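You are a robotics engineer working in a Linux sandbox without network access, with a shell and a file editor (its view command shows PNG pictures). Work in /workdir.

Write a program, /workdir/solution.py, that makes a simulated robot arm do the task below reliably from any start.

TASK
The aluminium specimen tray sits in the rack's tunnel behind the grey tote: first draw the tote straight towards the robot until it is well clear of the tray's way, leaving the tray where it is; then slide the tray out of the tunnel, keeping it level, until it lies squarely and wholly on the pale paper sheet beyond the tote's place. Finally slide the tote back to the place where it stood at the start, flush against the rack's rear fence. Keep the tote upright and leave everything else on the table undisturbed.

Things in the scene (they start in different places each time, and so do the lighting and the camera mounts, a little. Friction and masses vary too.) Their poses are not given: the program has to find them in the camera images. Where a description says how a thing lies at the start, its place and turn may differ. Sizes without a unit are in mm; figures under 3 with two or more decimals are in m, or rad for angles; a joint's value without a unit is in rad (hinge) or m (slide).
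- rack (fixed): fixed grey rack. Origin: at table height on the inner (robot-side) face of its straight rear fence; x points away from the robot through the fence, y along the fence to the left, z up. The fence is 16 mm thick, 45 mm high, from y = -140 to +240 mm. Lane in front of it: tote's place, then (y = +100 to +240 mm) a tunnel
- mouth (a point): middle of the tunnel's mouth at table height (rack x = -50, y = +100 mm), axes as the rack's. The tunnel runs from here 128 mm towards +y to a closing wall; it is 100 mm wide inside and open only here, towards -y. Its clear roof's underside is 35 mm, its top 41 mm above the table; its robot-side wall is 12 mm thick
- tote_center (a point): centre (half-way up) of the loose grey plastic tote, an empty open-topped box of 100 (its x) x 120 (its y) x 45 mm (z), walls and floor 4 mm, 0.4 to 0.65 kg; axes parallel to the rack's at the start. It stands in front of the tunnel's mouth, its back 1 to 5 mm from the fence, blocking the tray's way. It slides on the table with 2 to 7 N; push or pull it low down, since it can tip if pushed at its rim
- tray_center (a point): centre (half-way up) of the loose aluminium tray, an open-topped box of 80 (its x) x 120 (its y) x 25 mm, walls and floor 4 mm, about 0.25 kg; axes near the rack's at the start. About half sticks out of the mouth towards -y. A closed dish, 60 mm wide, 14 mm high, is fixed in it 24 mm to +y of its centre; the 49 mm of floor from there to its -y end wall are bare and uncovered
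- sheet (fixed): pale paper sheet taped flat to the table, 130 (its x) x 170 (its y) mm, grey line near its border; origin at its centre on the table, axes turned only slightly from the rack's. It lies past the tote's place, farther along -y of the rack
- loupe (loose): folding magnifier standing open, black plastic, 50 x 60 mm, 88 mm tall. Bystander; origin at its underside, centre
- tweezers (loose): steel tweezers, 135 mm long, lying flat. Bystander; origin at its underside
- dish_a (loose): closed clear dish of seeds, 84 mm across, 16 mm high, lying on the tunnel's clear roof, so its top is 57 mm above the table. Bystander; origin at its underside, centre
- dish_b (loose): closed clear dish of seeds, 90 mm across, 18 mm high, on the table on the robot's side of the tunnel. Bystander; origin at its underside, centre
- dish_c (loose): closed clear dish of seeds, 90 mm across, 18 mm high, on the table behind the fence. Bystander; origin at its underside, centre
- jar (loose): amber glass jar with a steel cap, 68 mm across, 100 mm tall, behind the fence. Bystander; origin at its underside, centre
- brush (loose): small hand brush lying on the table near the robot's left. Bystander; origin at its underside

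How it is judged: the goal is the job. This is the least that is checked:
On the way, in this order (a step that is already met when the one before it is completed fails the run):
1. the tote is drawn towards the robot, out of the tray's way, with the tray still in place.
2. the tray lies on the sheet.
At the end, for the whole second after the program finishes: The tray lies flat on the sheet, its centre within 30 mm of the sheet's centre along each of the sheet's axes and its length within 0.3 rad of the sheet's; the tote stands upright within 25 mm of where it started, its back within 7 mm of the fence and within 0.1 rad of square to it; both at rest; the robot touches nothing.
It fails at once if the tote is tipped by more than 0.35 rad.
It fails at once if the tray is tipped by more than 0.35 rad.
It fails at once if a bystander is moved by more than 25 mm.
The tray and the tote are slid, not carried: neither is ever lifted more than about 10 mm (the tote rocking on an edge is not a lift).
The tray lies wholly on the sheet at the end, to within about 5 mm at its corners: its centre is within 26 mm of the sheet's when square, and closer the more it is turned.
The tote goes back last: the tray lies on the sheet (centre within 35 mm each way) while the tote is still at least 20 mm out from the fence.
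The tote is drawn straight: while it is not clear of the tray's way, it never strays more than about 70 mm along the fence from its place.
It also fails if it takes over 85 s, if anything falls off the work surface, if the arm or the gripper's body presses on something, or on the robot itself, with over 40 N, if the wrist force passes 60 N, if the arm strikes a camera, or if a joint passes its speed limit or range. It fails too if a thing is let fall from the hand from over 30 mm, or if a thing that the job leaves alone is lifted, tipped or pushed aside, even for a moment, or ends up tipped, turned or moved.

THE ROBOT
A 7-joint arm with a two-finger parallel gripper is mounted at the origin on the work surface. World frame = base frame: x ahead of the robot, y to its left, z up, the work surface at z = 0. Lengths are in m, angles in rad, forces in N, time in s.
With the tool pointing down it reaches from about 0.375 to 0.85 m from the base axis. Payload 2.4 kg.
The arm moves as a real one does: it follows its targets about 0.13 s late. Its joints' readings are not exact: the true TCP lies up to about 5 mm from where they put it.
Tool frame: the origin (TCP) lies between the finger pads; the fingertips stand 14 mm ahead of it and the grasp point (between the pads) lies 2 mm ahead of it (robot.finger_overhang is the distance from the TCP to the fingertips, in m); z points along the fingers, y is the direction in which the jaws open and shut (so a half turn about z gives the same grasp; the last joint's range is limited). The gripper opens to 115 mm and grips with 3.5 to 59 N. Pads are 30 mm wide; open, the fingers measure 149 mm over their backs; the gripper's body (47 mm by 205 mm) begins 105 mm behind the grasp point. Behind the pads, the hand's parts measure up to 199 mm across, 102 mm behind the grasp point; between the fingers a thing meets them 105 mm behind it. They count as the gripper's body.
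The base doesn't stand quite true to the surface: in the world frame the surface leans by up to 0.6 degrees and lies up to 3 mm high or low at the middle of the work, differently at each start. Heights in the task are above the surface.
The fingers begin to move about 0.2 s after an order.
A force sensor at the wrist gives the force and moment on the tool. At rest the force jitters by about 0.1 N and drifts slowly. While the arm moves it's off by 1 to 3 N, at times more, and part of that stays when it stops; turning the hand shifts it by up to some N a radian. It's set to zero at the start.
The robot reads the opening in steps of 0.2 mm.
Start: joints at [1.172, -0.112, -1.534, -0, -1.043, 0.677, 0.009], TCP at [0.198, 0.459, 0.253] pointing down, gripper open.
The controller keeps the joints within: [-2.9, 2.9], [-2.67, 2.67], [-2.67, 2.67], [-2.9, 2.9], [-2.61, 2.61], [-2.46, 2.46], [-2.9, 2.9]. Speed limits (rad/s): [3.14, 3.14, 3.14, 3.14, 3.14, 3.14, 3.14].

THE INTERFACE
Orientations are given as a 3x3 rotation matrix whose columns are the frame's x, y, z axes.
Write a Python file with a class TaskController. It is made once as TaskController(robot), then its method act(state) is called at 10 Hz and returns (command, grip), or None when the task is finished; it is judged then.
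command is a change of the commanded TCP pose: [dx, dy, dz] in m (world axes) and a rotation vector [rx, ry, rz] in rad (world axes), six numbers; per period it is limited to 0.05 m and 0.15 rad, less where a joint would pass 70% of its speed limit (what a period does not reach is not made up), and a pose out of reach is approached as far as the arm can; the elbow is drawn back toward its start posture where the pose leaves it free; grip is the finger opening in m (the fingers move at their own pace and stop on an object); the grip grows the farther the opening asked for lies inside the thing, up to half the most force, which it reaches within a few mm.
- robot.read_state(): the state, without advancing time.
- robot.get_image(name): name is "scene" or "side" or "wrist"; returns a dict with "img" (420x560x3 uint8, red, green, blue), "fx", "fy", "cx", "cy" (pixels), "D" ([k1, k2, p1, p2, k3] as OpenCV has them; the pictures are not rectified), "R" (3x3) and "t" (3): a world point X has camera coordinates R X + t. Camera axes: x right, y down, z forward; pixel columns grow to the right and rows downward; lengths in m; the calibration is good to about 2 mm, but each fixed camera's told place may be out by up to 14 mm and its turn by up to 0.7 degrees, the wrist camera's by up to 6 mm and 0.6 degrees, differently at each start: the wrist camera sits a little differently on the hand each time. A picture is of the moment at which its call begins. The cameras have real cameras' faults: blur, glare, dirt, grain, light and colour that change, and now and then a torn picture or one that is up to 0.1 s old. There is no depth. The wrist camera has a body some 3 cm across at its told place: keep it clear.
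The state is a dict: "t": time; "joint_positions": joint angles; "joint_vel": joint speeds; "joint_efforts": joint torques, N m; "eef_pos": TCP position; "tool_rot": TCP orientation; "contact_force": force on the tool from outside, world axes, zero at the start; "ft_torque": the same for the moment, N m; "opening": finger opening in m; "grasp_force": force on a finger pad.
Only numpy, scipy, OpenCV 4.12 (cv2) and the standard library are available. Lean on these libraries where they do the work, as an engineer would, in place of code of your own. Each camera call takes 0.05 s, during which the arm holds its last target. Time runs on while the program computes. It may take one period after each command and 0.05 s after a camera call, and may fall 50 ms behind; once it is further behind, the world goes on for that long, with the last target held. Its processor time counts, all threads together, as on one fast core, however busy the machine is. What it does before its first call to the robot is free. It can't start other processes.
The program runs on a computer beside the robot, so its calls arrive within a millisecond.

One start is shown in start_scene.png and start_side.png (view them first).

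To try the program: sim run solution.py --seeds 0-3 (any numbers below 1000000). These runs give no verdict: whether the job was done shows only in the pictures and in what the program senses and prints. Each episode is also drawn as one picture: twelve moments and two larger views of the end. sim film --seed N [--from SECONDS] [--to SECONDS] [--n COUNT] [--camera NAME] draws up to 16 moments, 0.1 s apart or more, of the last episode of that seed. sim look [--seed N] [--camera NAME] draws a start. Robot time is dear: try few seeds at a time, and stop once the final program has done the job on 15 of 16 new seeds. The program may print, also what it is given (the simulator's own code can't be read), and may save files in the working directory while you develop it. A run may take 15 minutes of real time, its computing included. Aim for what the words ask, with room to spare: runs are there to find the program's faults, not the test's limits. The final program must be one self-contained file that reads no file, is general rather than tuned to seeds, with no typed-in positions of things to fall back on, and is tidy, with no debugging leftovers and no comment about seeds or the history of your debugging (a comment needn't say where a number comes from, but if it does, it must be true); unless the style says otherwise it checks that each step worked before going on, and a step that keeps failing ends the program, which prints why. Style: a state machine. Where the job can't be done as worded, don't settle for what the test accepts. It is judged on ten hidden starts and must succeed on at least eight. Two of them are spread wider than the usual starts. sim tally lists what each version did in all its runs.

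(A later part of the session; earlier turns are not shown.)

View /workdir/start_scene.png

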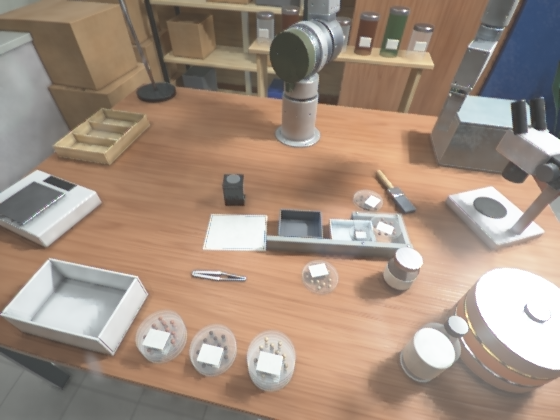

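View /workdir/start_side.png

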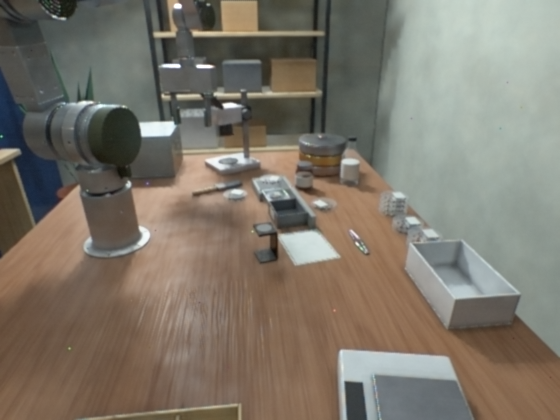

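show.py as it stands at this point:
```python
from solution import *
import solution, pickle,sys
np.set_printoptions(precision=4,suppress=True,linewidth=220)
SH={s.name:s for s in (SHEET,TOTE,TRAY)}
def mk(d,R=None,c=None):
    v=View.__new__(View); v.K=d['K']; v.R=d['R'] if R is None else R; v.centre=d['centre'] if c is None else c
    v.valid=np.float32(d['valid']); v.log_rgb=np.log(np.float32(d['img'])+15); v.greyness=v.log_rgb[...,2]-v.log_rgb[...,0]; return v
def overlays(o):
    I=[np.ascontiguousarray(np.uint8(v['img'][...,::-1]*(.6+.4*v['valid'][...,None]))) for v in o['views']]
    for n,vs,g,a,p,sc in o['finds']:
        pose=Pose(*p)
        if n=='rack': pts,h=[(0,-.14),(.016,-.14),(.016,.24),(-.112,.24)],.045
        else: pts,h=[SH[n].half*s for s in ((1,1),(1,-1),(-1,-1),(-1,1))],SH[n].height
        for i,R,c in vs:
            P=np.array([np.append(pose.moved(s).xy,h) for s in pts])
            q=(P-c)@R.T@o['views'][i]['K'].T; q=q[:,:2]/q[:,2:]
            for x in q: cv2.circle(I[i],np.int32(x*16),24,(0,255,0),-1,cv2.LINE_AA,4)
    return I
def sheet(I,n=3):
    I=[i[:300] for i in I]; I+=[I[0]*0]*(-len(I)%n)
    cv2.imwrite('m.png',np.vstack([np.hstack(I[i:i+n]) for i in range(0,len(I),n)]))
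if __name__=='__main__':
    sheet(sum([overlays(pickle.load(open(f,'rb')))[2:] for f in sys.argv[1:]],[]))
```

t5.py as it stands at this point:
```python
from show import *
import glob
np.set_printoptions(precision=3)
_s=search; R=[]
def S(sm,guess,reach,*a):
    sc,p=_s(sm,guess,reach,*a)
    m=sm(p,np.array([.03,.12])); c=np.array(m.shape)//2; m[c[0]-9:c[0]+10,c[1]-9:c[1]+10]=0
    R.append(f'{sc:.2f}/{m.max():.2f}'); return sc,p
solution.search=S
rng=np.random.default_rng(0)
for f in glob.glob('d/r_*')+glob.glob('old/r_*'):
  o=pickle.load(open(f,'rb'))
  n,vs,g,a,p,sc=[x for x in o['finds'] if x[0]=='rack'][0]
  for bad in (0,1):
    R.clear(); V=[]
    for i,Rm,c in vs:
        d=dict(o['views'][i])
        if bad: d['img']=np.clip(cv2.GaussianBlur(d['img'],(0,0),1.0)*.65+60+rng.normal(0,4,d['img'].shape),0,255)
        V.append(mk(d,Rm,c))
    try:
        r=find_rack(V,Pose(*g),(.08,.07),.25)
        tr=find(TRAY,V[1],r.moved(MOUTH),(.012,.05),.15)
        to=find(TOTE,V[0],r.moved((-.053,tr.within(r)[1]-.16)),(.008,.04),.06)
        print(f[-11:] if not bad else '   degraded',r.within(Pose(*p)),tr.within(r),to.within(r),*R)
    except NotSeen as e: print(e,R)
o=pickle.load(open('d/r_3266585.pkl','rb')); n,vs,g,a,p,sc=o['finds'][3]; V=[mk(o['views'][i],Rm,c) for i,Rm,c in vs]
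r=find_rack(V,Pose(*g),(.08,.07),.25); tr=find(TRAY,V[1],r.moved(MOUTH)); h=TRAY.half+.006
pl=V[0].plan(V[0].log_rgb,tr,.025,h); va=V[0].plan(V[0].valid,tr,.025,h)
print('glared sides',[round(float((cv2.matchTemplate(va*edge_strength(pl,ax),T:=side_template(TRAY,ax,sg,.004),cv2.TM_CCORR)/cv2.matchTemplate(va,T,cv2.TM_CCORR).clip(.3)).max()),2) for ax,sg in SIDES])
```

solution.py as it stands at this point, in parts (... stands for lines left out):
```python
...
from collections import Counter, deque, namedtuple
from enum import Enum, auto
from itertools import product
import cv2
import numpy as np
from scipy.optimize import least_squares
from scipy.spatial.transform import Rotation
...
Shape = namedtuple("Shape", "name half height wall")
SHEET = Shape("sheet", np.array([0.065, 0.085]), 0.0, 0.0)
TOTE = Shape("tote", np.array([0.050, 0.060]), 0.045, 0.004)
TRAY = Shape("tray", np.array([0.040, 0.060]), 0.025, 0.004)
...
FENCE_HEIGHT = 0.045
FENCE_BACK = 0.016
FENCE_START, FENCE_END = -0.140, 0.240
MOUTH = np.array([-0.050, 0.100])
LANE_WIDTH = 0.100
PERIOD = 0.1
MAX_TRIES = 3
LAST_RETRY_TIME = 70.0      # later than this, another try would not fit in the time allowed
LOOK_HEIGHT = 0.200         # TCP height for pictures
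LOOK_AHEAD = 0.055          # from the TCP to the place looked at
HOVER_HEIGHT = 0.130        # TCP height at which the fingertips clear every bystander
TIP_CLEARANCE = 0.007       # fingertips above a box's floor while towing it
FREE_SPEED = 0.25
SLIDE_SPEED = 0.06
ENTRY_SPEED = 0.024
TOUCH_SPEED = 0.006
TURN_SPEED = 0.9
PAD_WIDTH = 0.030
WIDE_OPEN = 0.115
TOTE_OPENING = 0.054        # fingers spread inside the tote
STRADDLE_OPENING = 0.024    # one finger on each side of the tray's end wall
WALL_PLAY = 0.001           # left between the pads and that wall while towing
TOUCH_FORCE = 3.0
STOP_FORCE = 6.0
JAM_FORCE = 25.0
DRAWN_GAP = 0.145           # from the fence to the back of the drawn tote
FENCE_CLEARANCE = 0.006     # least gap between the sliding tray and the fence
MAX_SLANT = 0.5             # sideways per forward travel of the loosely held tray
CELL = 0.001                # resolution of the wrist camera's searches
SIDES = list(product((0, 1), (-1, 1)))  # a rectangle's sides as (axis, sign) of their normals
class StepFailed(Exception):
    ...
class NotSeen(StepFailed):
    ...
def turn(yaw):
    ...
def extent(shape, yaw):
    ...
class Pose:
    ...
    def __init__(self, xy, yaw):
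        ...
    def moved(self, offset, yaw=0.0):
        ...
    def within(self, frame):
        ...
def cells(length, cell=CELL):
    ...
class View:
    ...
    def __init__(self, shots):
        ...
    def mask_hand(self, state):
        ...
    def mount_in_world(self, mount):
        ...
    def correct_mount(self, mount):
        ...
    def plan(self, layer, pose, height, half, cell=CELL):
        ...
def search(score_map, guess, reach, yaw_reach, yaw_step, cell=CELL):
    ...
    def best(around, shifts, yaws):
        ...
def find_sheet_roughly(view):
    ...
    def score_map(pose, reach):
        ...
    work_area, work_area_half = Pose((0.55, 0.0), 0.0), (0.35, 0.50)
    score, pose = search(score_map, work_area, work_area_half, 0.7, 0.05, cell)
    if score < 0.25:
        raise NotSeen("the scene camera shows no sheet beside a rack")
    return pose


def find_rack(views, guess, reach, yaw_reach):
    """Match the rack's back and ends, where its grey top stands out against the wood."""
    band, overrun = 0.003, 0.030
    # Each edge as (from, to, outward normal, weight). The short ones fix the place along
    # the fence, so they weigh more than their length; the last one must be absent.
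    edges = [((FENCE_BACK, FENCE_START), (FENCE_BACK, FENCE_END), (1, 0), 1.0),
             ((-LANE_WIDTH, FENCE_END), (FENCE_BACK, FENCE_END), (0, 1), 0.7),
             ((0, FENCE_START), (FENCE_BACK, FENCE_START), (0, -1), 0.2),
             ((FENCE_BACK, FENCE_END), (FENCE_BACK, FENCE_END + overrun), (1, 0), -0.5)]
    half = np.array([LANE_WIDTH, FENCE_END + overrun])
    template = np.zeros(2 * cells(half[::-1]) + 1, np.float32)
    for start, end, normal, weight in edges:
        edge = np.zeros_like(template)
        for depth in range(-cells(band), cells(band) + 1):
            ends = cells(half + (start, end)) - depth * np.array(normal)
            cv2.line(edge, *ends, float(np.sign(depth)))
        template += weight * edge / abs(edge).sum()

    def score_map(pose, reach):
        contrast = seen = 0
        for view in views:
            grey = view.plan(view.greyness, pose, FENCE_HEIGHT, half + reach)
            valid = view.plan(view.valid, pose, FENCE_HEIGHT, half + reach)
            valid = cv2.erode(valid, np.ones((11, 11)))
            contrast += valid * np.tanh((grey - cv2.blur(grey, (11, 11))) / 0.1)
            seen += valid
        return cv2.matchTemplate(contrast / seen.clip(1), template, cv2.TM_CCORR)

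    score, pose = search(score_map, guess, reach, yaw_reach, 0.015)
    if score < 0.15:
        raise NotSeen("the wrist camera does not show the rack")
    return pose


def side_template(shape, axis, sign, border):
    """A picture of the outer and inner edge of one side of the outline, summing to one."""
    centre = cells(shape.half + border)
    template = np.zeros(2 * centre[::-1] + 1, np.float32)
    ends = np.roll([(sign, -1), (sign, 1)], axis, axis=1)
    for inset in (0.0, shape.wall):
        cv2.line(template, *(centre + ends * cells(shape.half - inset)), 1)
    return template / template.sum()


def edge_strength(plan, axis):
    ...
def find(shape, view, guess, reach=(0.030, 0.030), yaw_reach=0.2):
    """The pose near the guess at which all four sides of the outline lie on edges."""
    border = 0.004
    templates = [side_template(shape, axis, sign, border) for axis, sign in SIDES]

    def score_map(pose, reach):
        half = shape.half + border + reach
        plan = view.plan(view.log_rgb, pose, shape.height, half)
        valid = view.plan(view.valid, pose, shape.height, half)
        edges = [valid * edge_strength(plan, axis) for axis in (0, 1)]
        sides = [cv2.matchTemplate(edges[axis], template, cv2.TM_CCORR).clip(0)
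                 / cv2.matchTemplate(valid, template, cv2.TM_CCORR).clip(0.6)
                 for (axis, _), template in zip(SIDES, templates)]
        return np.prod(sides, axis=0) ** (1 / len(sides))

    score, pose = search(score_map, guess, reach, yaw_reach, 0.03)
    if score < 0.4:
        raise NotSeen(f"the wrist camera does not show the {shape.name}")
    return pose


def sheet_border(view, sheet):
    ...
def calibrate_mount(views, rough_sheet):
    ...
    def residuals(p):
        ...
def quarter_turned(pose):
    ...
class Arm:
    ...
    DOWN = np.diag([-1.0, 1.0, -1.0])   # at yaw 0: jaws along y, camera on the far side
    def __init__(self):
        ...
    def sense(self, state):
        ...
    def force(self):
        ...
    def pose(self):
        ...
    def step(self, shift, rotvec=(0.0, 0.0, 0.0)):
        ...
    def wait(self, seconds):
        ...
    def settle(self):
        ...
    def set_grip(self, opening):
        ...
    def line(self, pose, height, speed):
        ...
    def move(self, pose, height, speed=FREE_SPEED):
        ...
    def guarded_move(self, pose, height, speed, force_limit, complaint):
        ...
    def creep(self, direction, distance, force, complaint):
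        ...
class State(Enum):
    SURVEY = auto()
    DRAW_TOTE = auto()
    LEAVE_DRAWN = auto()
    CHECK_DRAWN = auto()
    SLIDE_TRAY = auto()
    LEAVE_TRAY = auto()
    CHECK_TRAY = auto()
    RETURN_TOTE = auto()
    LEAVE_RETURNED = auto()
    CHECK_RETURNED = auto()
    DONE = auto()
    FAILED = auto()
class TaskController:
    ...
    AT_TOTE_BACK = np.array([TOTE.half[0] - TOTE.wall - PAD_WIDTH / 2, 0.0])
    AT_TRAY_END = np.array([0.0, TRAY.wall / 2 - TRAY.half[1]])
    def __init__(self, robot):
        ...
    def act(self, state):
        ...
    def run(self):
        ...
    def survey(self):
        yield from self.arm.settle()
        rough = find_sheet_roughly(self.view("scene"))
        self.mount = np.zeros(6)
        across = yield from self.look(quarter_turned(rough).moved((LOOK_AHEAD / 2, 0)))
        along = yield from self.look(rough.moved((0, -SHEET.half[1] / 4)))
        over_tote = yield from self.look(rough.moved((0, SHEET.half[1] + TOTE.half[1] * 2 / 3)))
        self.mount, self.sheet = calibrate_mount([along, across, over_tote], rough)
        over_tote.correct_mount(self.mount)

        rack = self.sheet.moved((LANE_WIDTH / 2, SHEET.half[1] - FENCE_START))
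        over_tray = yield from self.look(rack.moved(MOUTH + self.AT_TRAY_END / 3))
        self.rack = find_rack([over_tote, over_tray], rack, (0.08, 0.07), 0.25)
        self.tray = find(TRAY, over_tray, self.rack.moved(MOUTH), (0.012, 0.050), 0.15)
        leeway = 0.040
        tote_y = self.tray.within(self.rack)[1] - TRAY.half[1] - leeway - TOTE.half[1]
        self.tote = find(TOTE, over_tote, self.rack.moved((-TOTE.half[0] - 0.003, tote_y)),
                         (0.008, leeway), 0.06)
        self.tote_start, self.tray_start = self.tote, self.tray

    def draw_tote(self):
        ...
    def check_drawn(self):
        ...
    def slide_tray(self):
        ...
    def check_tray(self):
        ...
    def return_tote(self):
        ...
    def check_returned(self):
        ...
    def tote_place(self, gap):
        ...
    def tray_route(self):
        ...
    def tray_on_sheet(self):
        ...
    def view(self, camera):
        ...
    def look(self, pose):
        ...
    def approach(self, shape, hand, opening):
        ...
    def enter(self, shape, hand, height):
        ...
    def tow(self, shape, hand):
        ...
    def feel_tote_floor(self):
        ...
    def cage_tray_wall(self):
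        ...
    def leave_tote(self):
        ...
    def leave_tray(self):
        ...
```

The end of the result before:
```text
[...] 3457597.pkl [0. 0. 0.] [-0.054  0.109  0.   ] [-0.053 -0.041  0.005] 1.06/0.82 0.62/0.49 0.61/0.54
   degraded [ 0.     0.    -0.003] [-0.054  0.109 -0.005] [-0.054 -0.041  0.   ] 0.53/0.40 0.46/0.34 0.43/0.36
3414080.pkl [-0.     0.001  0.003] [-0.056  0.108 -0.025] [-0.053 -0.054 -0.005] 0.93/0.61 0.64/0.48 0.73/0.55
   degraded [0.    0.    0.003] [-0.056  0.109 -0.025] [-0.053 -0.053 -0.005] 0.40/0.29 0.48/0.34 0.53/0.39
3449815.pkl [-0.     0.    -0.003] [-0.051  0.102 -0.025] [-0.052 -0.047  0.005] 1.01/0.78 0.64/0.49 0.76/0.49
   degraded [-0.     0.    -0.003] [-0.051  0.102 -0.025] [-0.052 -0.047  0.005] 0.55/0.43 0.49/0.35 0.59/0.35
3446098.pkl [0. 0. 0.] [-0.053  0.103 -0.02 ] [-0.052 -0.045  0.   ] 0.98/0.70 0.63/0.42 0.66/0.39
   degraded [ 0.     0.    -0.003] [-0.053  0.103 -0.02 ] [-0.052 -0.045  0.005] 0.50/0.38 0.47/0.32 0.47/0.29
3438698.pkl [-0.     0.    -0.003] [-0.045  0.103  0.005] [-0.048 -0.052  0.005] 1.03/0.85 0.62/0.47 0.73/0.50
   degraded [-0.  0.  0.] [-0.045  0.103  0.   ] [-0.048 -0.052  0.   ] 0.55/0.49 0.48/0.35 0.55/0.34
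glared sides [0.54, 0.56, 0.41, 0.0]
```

```bash
cd /workdir; sed -i "s|R.append(f'{sc:.2f}/{m.max():.2f}')|R.append(f'{sc:.2f}/{m.max():.2f}@{cv2.minMaxLoc(m)[3]-c[::-1]}')|; s|print(e,R)|print(e,R,r.within(Pose(*p)))|" t5.py; python3 t5.py | cut -c1-150; cat > t6.py <<'E'
from show import *
import glob
I=[]
for f in glob.glob('d/r_*')+glob.glob('old/r_*')[:6]:
  o=pickle.load(open(f,'rb')); n,vs,g,a,p,sc=[x for x in o['finds'] if x[0]=='rack'][0]
  v=mk(o['views'][vs[1][0]]); I.append(np.uint8(np.clip((v.greyness+.9)*240,0,255)))
sheet(I)
E
python3 t6.py
```

View /workdir/m.png

```text
3266585.pkl [-0.001  0.049  0.   ] [-0.047  0.099 -0.035] [-0.052 -0.057 -0.005] 0.96/0.78@[ 0 11] 0.63/0.46@[10  0] 0.68/0.47@[  4 -27]
   degraded [-0.     0.049  0.002] [-0.048  0.101 -0.035] [-0.049 -0.056 -0.005] 0.51/0.45@[ 0 11] 0.48/0.32@[11  0] 0.51/0.34@[-10   0]
3296156.pkl [0.    0.095 0.005] [-0.057  0.094 -0.02 ] [-0.049 -0.047  0.   ] 0.95/0.69@[ 0 12] 0.70/0.54@[10  0] 0.64/0.49@[17  0]
the wrist camera does not show the tray ['0.42/0.31@[  1 -78]', '0.30/0.52@[-13 119]'] [-0.    -0.001 -0.01 ]
3421315.pkl [-0.     0.     0.003] [-0.056  0.11   0.005] [-0.053 -0.056 -0.005] 0.84/0.72@[  0 -78] 0.61/0.47@[  0 -10] 0.67/0.48@[  0 -25]
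   degraded [-0.     0.001  0.003] [-0.056  0.109  0.01 ] [-0.053 -0.057 -0.005] 0.52/0.41@[  0 -79] 0.49/0.36@[  0 -20] 0.51/0.33@[  0 -24]
3433854.pkl [-0.  0.  0.] [-0.048  0.095  0.01 ] [-0.052 -0.051  0.005] 1.14/0.79@[ 0 15] 0.66/0.50@[  0 -23] 0.68/0.44@[ -1 -22]
   degraded [0. 0. 0.] [-0.048  0.095  0.01 ] [-0.053 -0.051 -0.005] 0.59/0.44@[ 0 17] 0.47/0.35@[  0 -23] 0.48/0.34@[10  0]
3294061.pkl [ 0.     0.    -0.003] [-0.045  0.109  0.01 ] [-0.049 -0.031  0.   ] 0.97/0.74@[ 0 24] 0.67/0.55@[  0 -23] 0.73/0.50@[18  0]
the wrist camera does not show the tray ['0.41/0.32@[  0 -90]', '0.32/0.47@[-5 60]'] [ 0.001 -0.078  0.02 ]
3411666.pkl [-0.     0.005  0.   ] [-0.047  0.095 -0.005] [-0.054 -0.052  0.005] 0.83/0.74@[  0 -20] 0.68/0.51@[  0 -10] 0.76/0.55@[10  0]
   degraded [-0.     0.005  0.   ] [-0.047  0.095  0.   ] [-0.054 -0.052  0.005] 0.46/0.42@[  0 -20] 0.51/0.38@[  0 -23] 0.58/0.41@[10  0]
3457597.pkl [0. 0. 0.] [-0.054  0.109  0.   ] [-0.053 -0.041  0.005] 1.06/0.82@[ 0 18] 0.62/0.49@[  0 -21] 0.61/0.54@[  3 -45]
   degraded [ 0.     0.    -0.003] [-0.054  0.109 -0.005] [-0.054 -0.041  0.   ] 0.53/0.40@[ 0 19] 0.46/0.34@[  0 -21] 0.43/0.36@[  4 -46]
3414080.pkl [-0.     0.001  0.003] [-0.056  0.108 -0.025] [-0.053 -0.054 -0.005] 0.93/0.61@[ 0 12] 0.64/0.48@[  0 -19] 0.73/0.55@[10  0]
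   degraded [0.    0.    0.003] [-0.056  0.109 -0.025] [-0.053 -0.053 -0.005] 0.40/0.29@[ 0 13] 0.48/0.34@[  0 -19] 0.53/0.39@[10  0]
3449815.pkl [-0.     0.    -0.003] [-0.051  0.102 -0.025] [-0.052 -0.047  0.005] 1.01/0.78@[ 0 10] 0.64/0.49@[  0 -10] 0.76/0.49@[-18   0]
   degraded [-0.     0.    -0.003] [-0.051  0.102 -0.025] [-0.052 -0.047  0.005] 0.55/0.43@[ 0 11] 0.49/0.35@[  0 -24] 0.59/0.35@[  4 117]
3446098.pkl [0. 0. 0.] [-0.053  0.103 -0.02 ] [-0.052 -0.045  0.   ] 0.98/0.70@[ 0 10] 0.63/0.42@[  0 -23] 0.66/0.39@[22  0]
   degraded [ 0.     0.    -0.003] [-0.053  0.103 -0.02 ] [-0.052 -0.045  0.005] 0.50/0.38@[ 0 24] 0.47/0.32@[  0 -23] 0.47/0.29@[18  0]
3438698.pkl [-0.     0.    -0.003] [-0.045  0.103  0.005] [-0.048 -0.052  0.005] 1.03/0.85@[ 0 12] 0.62/0.47@[  3 -10] 0.73/0.50@[  0 -27]
   degraded [-0.  0.  0.] [-0.045  0.103  0.   ] [-0.048 -0.052  0.   ] 0.55/0.49@[ 0 11] 0.48/0.35@[10  0] 0.55/0.34@[-10   0]
glared sides [0.54, 0.56, 0.41, 0.0]
```

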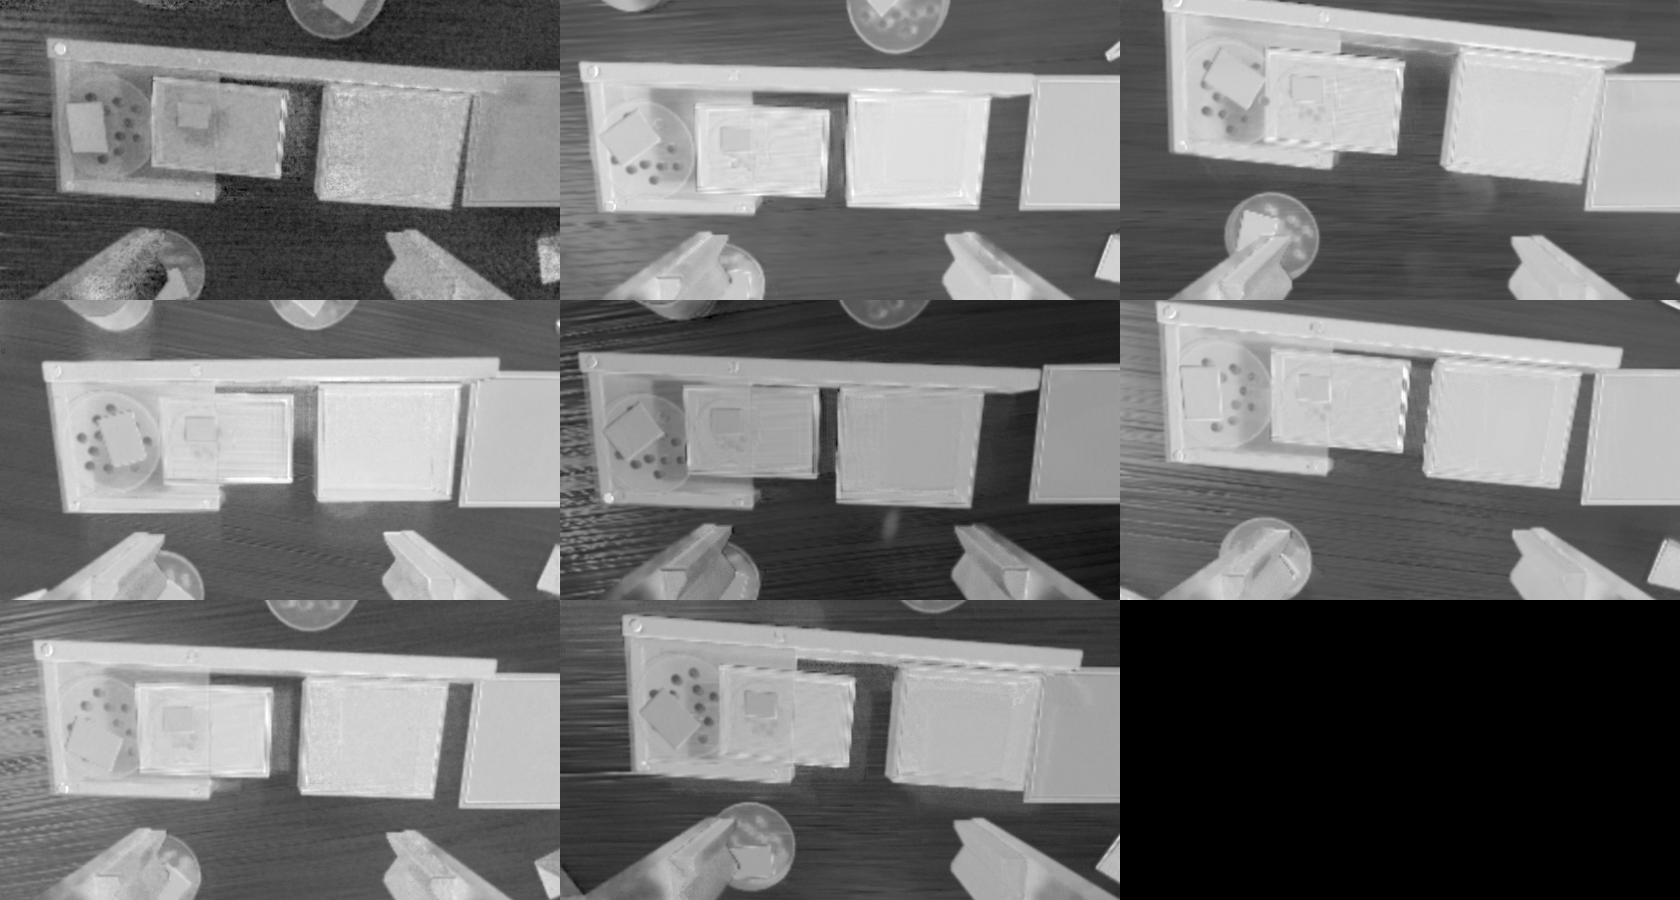

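```bash
cd /workdir; python3 - <<'E'
s=open('solution.py').read()
a=s.index("def find_rack"); b=s.index("def side_template")
s=s[:a]+'''def find_rack(views, guess, reach, yaw_reach):
    """Match the fence's back and the tunnel's closed end: grey inside them, wood outside."""
    depth = 0.025
    # Bands as (corner, opposite corner, sign).
    bands = [((0, FENCE_START), (FENCE_BACK, FENCE_END), 1),
             ((FENCE_BACK, FENCE_START), (2 * FENCE_BACK, FENCE_END), -1),
             ((-LANE_WIDTH, FENCE_END - depth), (FENCE_BACK, FENCE_END), 1),
             ((-LANE_WIDTH, FENCE_END), (FENCE_BACK, FENCE_END + depth), -1)]
    half = np.array([LANE_WIDTH, FENCE_END + depth])
    template = np.zeros(2 * cells(half[::-1]) + 1, np.float32)
    for *corners, sign in bands:
        band = cv2.rectangle(np.zeros_like(template), *cells(half + corners), 1, cv2.FILLED)
        template += sign * band / band.sum()
    above_wood = [view.valid * (view.greyness - np.median(view.greyness[view.valid > 0]))
                  for view in views]

    def score_map(pose, reach):
        grey = seen = 0
        for view, layer in zip(views, above_wood):
            grey += view.plan(layer, pose, FENCE_HEIGHT, half + reach)
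            seen += view.plan(view.valid, pose, FENCE_HEIGHT, half + reach)
        return cv2.matchTemplate(grey / seen.clip(1), template, cv2.TM_CCORR)

    score, pose = search(score_map, guess, reach, yaw_reach, 0.015)
    if score < 0.1:
        raise NotSeen("the wrist camera does not show the rack")
    return pose


'''+s[b:]
s=s.replace("self.look(rack.moved(MOUTH + self.AT_TRAY_END / 3))","self.look(rack.moved(MOUTH + (0.020, -0.020)))")
s=s.replace("    if score < 0.4:\n","    if score < 0.42:\n")
open('solution.py','w').write(s)
E
python3 t5.py | cut -c1-150; cat > t7.py <<'E'
from show import *
import glob
_s=search
def S(*a):
    r=_s(*a); print(round(r[0],2),end=' '); return r
solution.search=S
for f in glob.glob('old/r_*'):
  o=pickle.load(open(f,'rb')); n,vs,g,a,p,sc=[x for x in o['finds'] if x[0]=='rack'][-1]
  r=find_rack([mk(o['views'][i],R,c) for i,R,c in vs],Pose(*g),(.005,.005),0)
  print(Pose(*[x for x in o['finds'] if x[0]=='tote'][-1][4]).within(r))
E
python3 t7.py
```

```text
3266585.pkl [-0.     0.047 -0.002] [-0.048  0.102 -0.03 ] [-0.053 -0.055  0.   ] 0.71/0.62@[  0 -10] 0.63/0.45@[10 -1] 0.69/0.47@[  4 -28]
   degraded [-0.     0.047 -0.002] [-0.048  0.102 -0.03 ] [-0.049 -0.055  0.   ] 0.40/0.35@[  0 -10] 0.49/0.33@[10  0] 0.52/0.34@[-10   0]
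3296156.pkl [0.    0.093 0.007] [-0.057  0.096 -0.025] [-0.049 -0.045  0.   ] 0.76/0.65@[  0 -10] 0.70/0.55@[10  0] 0.65/0.50@[17  0]
   degraded [0.001 0.092 0.007] [-0.058  0.097 -0.03 ] [-0.049 -0.046  0.   ] 0.40/0.32@[  0 -10] 0.55/0.41@[  0 -24] 0.49/0.38@[16  0]
3421315.pkl [-0.001  0.003  0.015] [-0.054  0.107 -0.005] [-0.053 -0.059 -0.015] 0.85/0.68@[ 0 10] 0.62/0.48@[  0 -19] 0.69/0.49@[  0 -25]
   degraded [-0.001  0.003  0.018] [-0.054  0.107 -0.005] [-0.053 -0.059 -0.02 ] 0.46/0.37@[ 0 10] 0.49/0.37@[  0 -19] 0.52/0.33@[  0 -23]
3433854.pkl [ 0.    -0.001  0.003] [-0.048  0.096  0.01 ] [-0.052 -0.05   0.   ] 0.92/0.75@[ 0 10] 0.66/0.50@[11  0] 0.68/0.44@[22  0]
   degraded [ 0.    -0.001  0.003] [-0.048  0.096  0.01 ] [-0.053 -0.05  -0.005] 0.46/0.37@[ 0 10] 0.47/0.35@[  0 -23] 0.49/0.34@[10  0]
3294061.pkl [-0.     0.001 -0.   ] [-0.044  0.108  0.01 ] [-0.052 -0.032 -0.005] 0.70/0.61@[ 0 10] 0.66/0.55@[  0 -23] 0.72/0.50@[22  0]
   degraded [0.001 0.001 0.002] [-0.045  0.109  0.005] [-0.05  -0.032 -0.005] 0.36/0.30@[ 0 10] 0.50/0.40@[  4 -23] 0.51/0.34@[14  0]
3411666.pkl [0.    0.002 0.003] [-0.046  0.098 -0.005] [-0.054 -0.049  0.   ] 0.65/0.54@[ 0 10] 0.68/0.50@[ -1 -10] 0.76/0.55@[10  0]
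   degraded [0.    0.002 0.005] [-0.046  0.098 -0.005] [-0.054 -0.049  0.   ] 0.36/0.30@[ 0 10] 0.51/0.38@[  0 -23] 0.58/0.41@[10  0]
3457597.pkl [0.    0.004 0.003] [-0.054  0.109 -0.005] [-0.053 -0.045  0.   ] 0.70/0.61@[ 0 10] 0.63/0.49@[  0 -25] 0.61/0.54@[  3 -45]
   degraded [-0.     0.004  0.002] [-0.053  0.105  0.   ] [-0.054 -0.045  0.005] 0.37/0.32@[ 0 10] 0.47/0.35@[  0 -21] 0.43/0.36@[  4 -45]
3414080.pkl [0.    0.    0.003] [-0.056  0.109 -0.025] [-0.053 -0.053 -0.005] 0.75/0.62@[  0 -10] 0.64/0.48@[  0 -19] 0.73/0.55@[10  0]
   degraded [-0.001 -0.001  0.003] [-0.055  0.11  -0.025] [-0.052 -0.052 -0.005] 0.33/0.28@[ 0 10] 0.48/0.34@[  0 -19] 0.53/0.39@[10  0]
3449815.pkl [ 0.    -0.001  0.003] [-0.05   0.103 -0.025] [-0.052 -0.046  0.   ] 0.68/0.58@[  0 -10] 0.64/0.47@[12  0] 0.75/0.48@[-19   0]
   degraded [ 0.    -0.002  0.003] [-0.05   0.104 -0.03 ] [-0.052 -0.045  0.   ] 0.38/0.32@[  0 -10] 0.49/0.35@[  0 -23] 0.58/0.35@[  4 116]
3446098.pkl [-0.    -0.001 -0.   ] [-0.053  0.104 -0.025] [-0.052 -0.044  0.   ] 0.79/0.66@[  0 -10] 0.63/0.42@[  0 -23] 0.66/0.39@[22  0]
   degraded [-0.    -0.001 -0.   ] [-0.053  0.105 -0.025] [-0.052 -0.044  0.   ] 0.44/0.37@[  0 -10] 0.47/0.32@[  0 -24] 0.47/0.29@[18  0]
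3438698.pkl [ 0.    -0.002  0.003] [-0.045  0.105 -0.005] [-0.048 -0.05   0.   ] 0.83/0.71@[  0 -10] 0.63/0.47@[  0 -10] 0.72/0.50@[  0 -23]
   degraded [ 0.001 -0.003  0.005] [-0.045  0.106  0.005] [-0.049 -0.048 -0.005] 0.48/0.41@[ 0 10] 0.47/0.33@[10  0] 0.55/0.35@[-10   0]
glared sides [0.57, 0.55, 0.39, -0.0]
0.28 [-0.0513 -0.0567  0.    ]
0.3 [-0.0478 -0.0444  0.    ]
0.33 [-0.0496 -0.0244 -0.0025]
0.28 [-0.0491 -0.0398  0.005 ]
0.31 [-0.0512 -0.034   0.005 ]
0.28 [-0.0484 -0.0473  0.0025]
0.23 [-0.0506 -0.0399  0.0025]
0.29 [-0.0513 -0.0372  0.0025]
0.31 [-0.0497 -0.0459  0.    ]
```

```bash
cd /workdir; sed -i 's/    if score < 0.42:/    if score < 0.38:/' solution.py; awk 'length>100' solution.py; sim run solution.py --seeds 1009,1013 | grep -v drawn
```

```text
seed 1009: ran (59.09 s, 2.94 s of it while the program computed)
  peaks (forces smoothed over 0.04 s; joint_speed as a share of its limit): {'wrist_N': 12.4, 'joint_speed': 0.37}
  printed:
    Done: the tray is on the sheet and the tote is back against the fence.
seed 1013: ran (60.23 s, 3.08 s of it while the program computed)
  peaks (forces smoothed over 0.04 s; joint_speed as a share of its limit): {'wrist_N': 12.17, 'joint_speed': 0.37}
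  printed:
    Done: the tray is on the sheet and the tote is back against the fence.
2 run
```

```bash
cd /workdir; for r in 2000-2003 2004-2007 2008-2011 2012-2015; do sim run solution.py --seeds $r > out.txt; grep -v -e drawn, -e printed: out.txt; grep -q failed out.txt && break; done; sim tally | tail -2
```

```text
seed 2000: ran (58.21 s, 2.86 s of it while the program computed)
  peaks (forces smoothed over 0.04 s; joint_speed as a share of its limit): {'wrist_N': 12.41, 'joint_speed': 0.37}
    Done: the tray is on the sheet and the tote is back against the fence.
seed 2001: ran (60.32 s, 2.87 s of it while the program computed)
  peaks (forces smoothed over 0.04 s; joint_speed as a share of its limit): {'wrist_N': 11.0, 'joint_speed': 0.37}
    Done: the tray is on the sheet and the tote is back against the fence.
seed 2002: ran (59.38 s, 2.83 s of it while the program computed)
  peaks (forces smoothed over 0.04 s; joint_speed as a share of its limit): {'wrist_N': 11.41, 'joint_speed': 0.37}
    Done: the tray is on the sheet and the tote is back against the fence.
seed 2003: ran (60.56 s, 2.91 s of it while the program computed)
  peaks (forces smoothed over 0.04 s; joint_speed as a share of its limit): {'wrist_N': 10.75, 'joint_speed': 0.36}
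    Done: the tray is on the sheet and the tote is back against the fence.
4 run
seed 2004: ran (60.01 s, 2.96 s of it while the program computed)
  peaks (forces smoothed over 0.04 s; joint_speed as a share of its limit): {'wrist_N': 12.61, 'joint_speed': 0.37}
    Done: the tray is on the sheet and the tote is back against the fence.
seed 2005: ran (58.92 s, 2.97 s of it while the program computed)
  peaks (forces smoothed over 0.04 s; joint_speed as a share of its limit): {'wrist_N': 11.85, 'joint_speed': 0.37}
    Done: the tray is on the sheet and the tote is back against the fence.
seed 2006: ran (60.22 s, 2.97 s of it while the program computed)
  peaks (forces smoothed over 0.04 s; joint_speed as a share of its limit): {'wrist_N': 12.58, 'joint_speed': 0.37}
    Done: the tray is on the sheet and the tote is back against the fence.
seed 2007: ran (60.02 s, 2.97 s of it while the program computed)
  peaks (forces smoothed over 0.04 s; joint_speed as a share of its limit): {'wrist_N': 11.12, 'joint_speed': 0.36}
    Done: the tray is on the sheet and the tote is back against the fence.
4 run
seed 2008: ran (59.01 s, 2.96 s of it while the program computed)
  peaks (forces smoothed over 0.04 s; joint_speed as a share of its limit): {'wrist_N': 11.84, 'joint_speed': 0.38}
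    Done: the tray is on the sheet and the tote is back against the fence.
seed 2009: ran (58.74 s, 2.89 s of it while the program computed)
  peaks (forces smoothed over 0.04 s; joint_speed as a share of its limit): {'wrist_N': 11.6, 'joint_speed': 0.37}
    Done: the tray is on the sheet and the tote is back against the fence.
seed 2010: ran (60.54 s, 2.99 s of it while the program computed)
  peaks (forces smoothed over 0.04 s; joint_speed as a share of its limit): {'wrist_N': 11.71, 'joint_speed': 0.37}
    Done: the tray is on the sheet and the tote is back against the fence.
seed 2011: ran (60.68 s, 3.02 s of it while the program computed)
  peaks (forces smoothed over 0.04 s; joint_speed as a share of its limit): {'wrist_N': 11.07, 'joint_speed': 0.37}
    Done: the tray is on the sheet and the tote is back against the fence.
4 run
seed 2012: ran (60.17 s, 3.02 s of it while the program computed)
  peaks (forces smoothed over 0.04 s; joint_speed as a share of its limit): {'wrist_N': 11.43, 'joint_speed': 0.37}
    Done: the tray is on the sheet and the tote is back against the fence.
seed 2013: ran (59.54 s, 2.99 s of it while the program computed)
  peaks (forces smoothed over 0.04 s; joint_speed as a share of its limit): {'wrist_N': 12.21, 'joint_speed': 0.36}
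    Done: the tray is on the sheet and the tote is back against the fence.
seed 2014: ran (59.89 s, 2.94 s of it while the program computed)
  peaks (forces smoothed over 0.04 s; joint_speed as a share of its limit): {'wrist_N': 11.06, 'joint_speed': 0.37}
    Done: the tray is on the sheet and the tote is back against the fence.
seed 2015: ran (60.64 s, 2.89 s of it while the program computed)
  peaks (forces smoothed over 0.04 s; joint_speed as a share of its limit): {'wrist_N': 11.37, 'joint_speed': 0.36}
    Done: the tray is on the sheet and the tote is back against the fence.
4 run
version 11, surv.py: 2 runs, on seeds 1009,1013; peak wrist force 2 N, highest fall 0 mm, largest shift of a thing to be left alone 0 mm
version 12, solution.py as it stands: 18 runs, on seeds 1009,1013,2000-2015; peak wrist force 13 N, highest fall 0 mm, largest shift of a thing to be left alone 4 mm
```

```bash
cd /workdir; python3 - <<'E'
import cv2,glob,os,numpy as np
F=[cv2.imread(max(glob.glob(f'pics/film_*_{s}.png'),key=os.path.getmtime)) for s in [*range(2000,2016),1009,1013]]
I=[cv2.resize(f[675:1000,:600],None,fx=.75,fy=.75,interpolation=cv2.INTER_AREA) for f in F]; I+=[I[0]*0]*2
cv2.imwrite('m.png',np.vstack([np.hstack(I[i:i+4]) for i in range(0,20,4)]))
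I=[cv2.resize(np.hstack([f[65:170,70:250],f[515:620,970:1150]]),None,fx=1.8,fy=1.8,interpolation=cv2.INTER_CUBIC) for f in F]
cv2.imwrite('m0.png',np.vstack([np.hstack(I[i:i+3]) for i in range(0,18,3)]))
import ast,re
s=open('solution.py').read()
print([n for n in set(re.findall(r'^(?:def |    def )?([A-Za-z_]+)(?: =|\()',s,re.M)) if len(re.findall(r'\b'+n+r'\b',s))<2], re.findall('seed|pickle|SCORES|open\(',s))
E
```

View /workdir/m.png

View /workdir/m0.png

```text
['act'] []
<stdin>:9: SyntaxWarning: invalid escape sequence '\('
```

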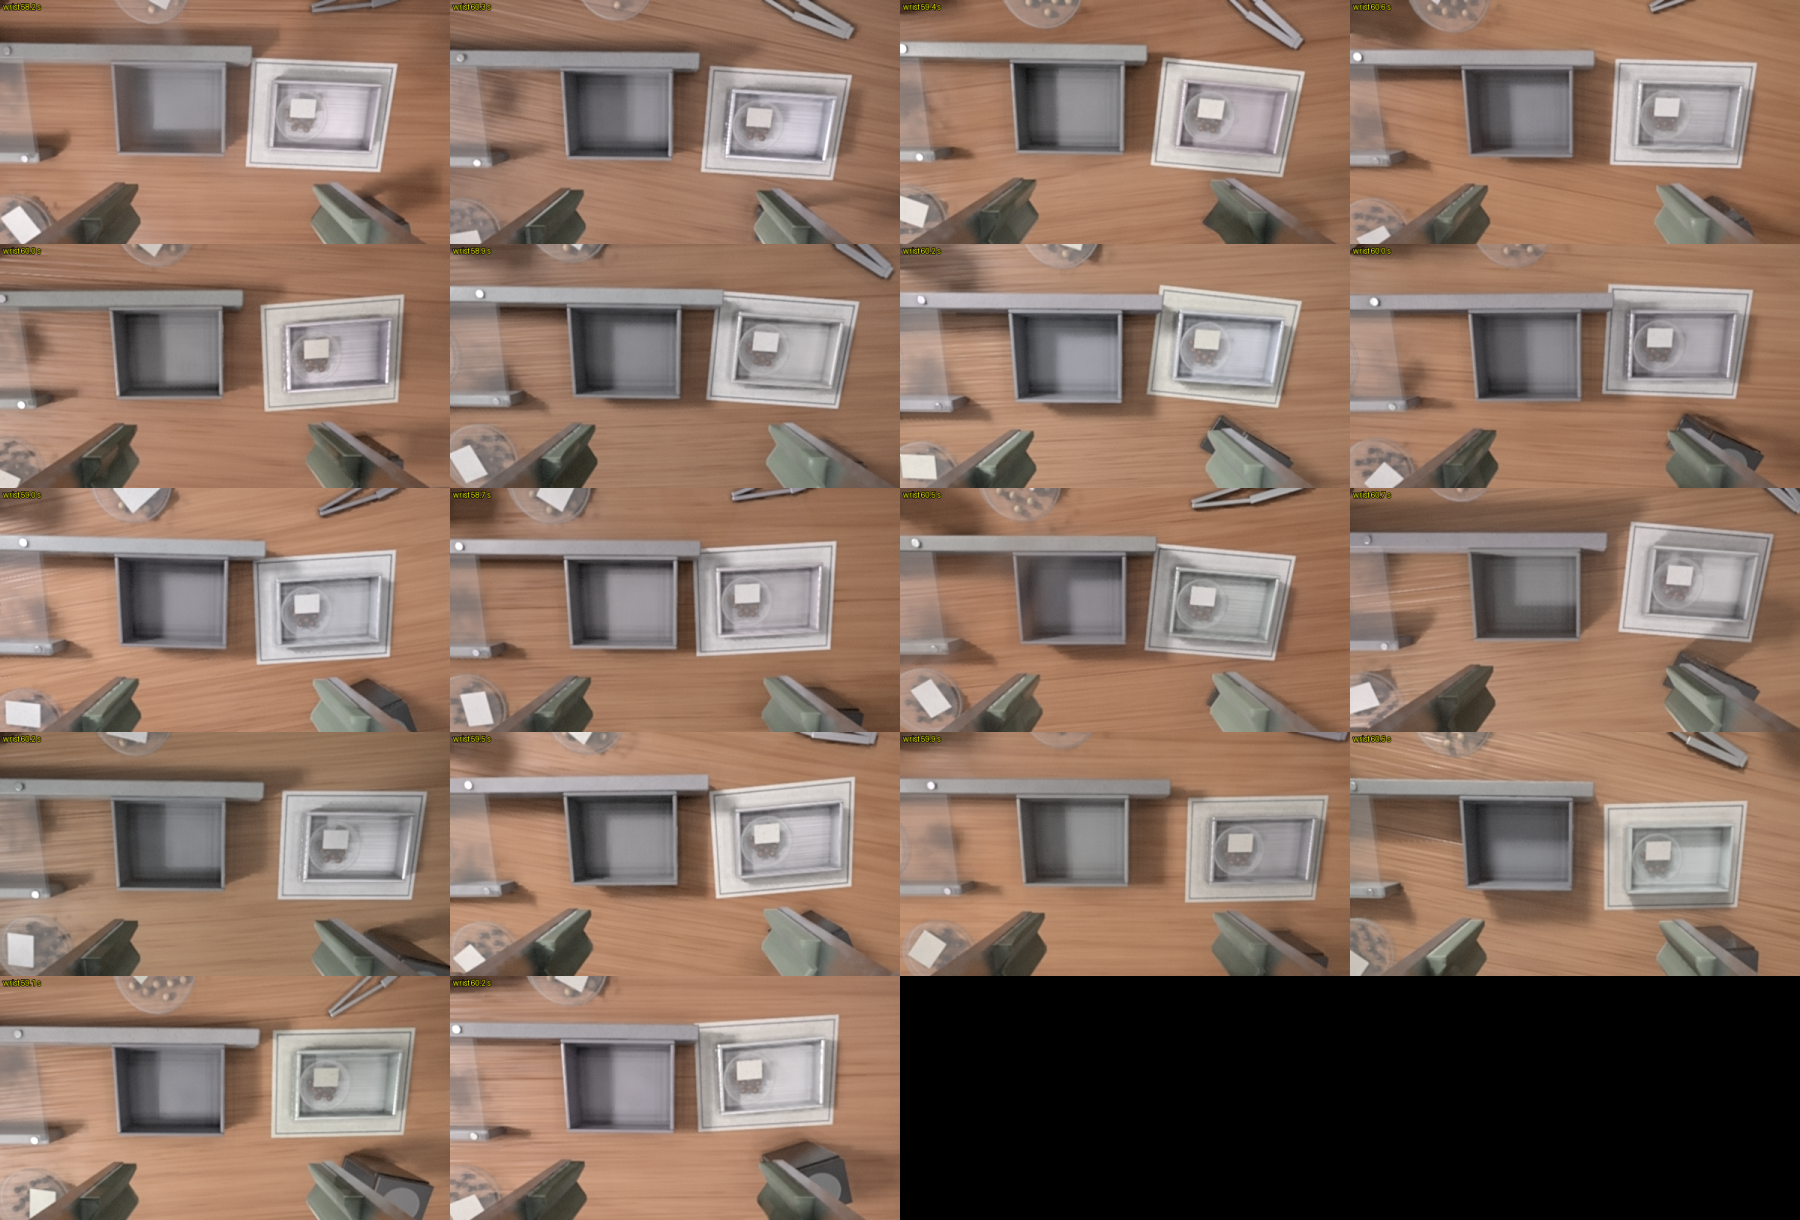

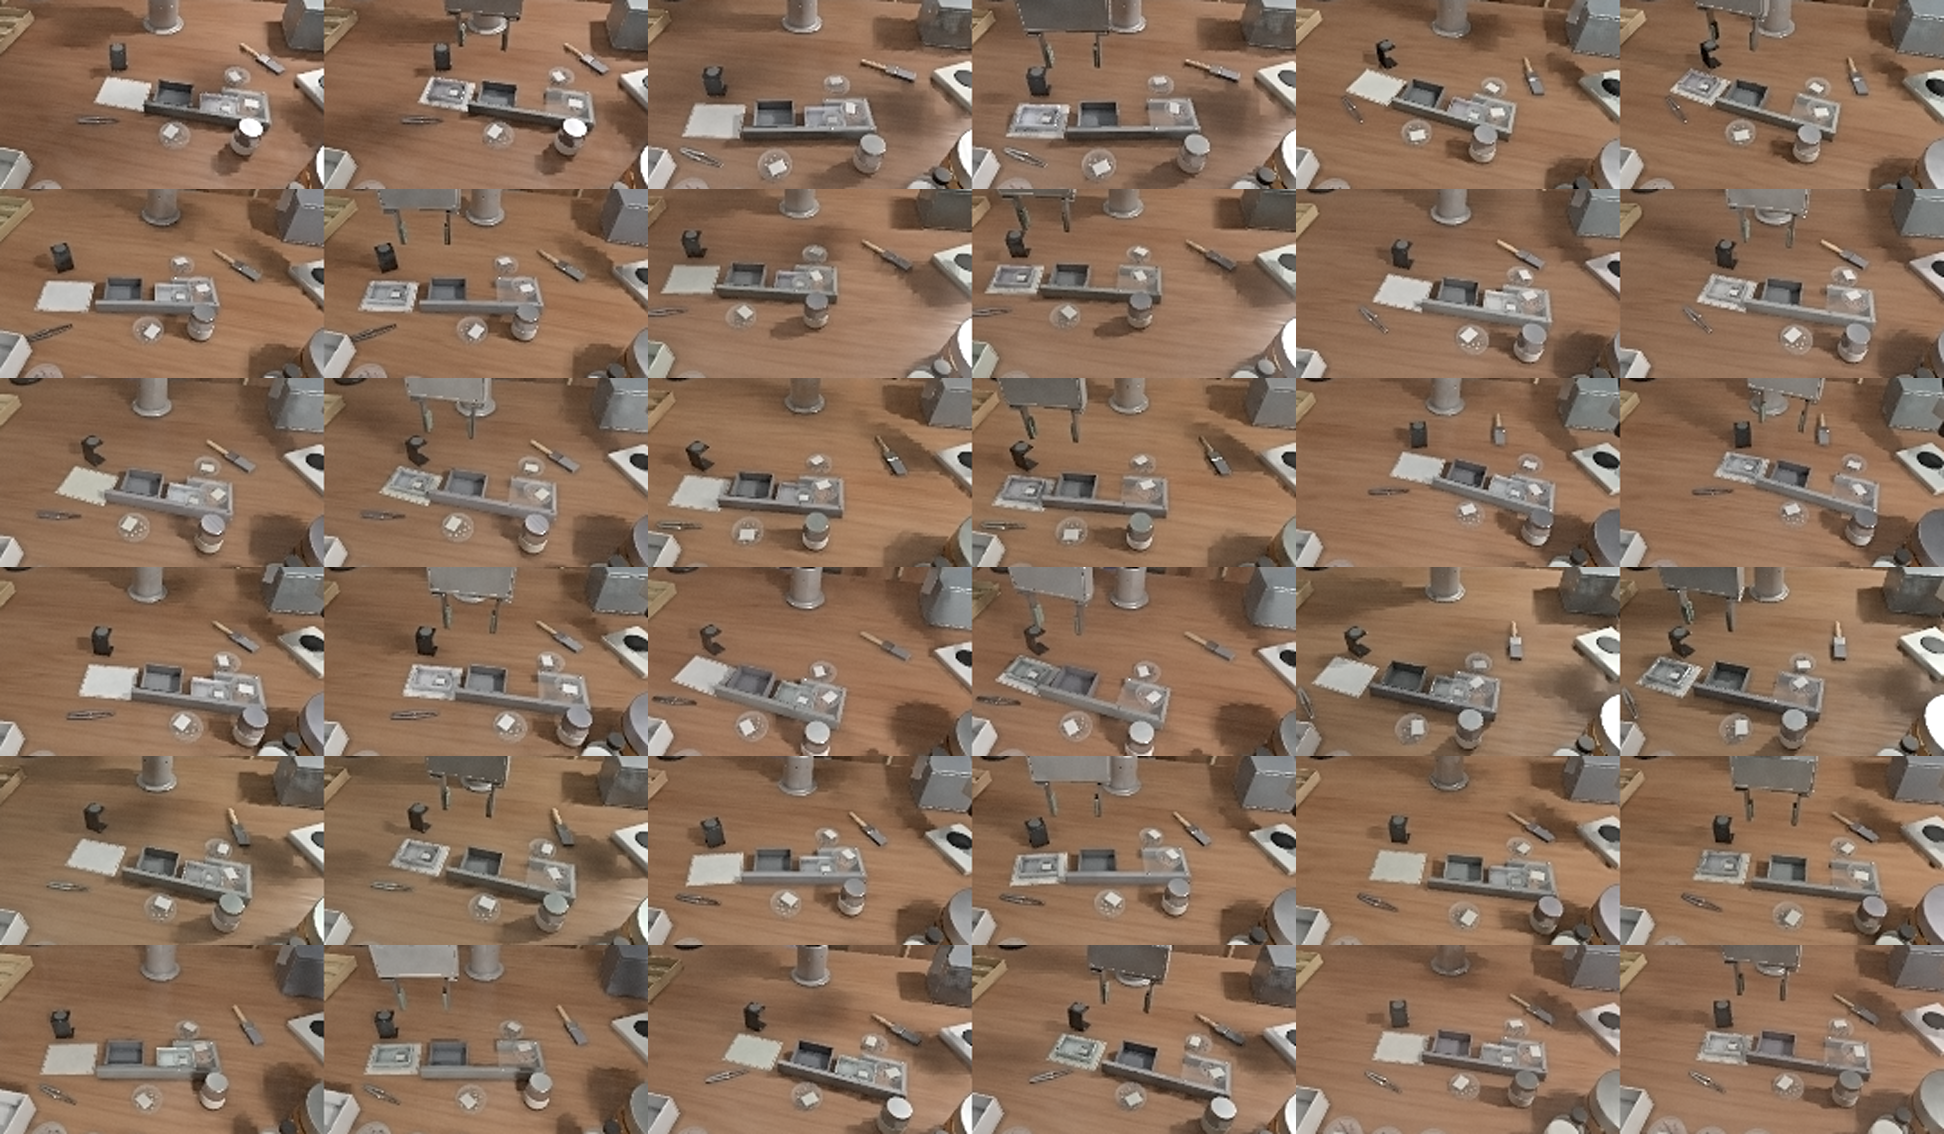

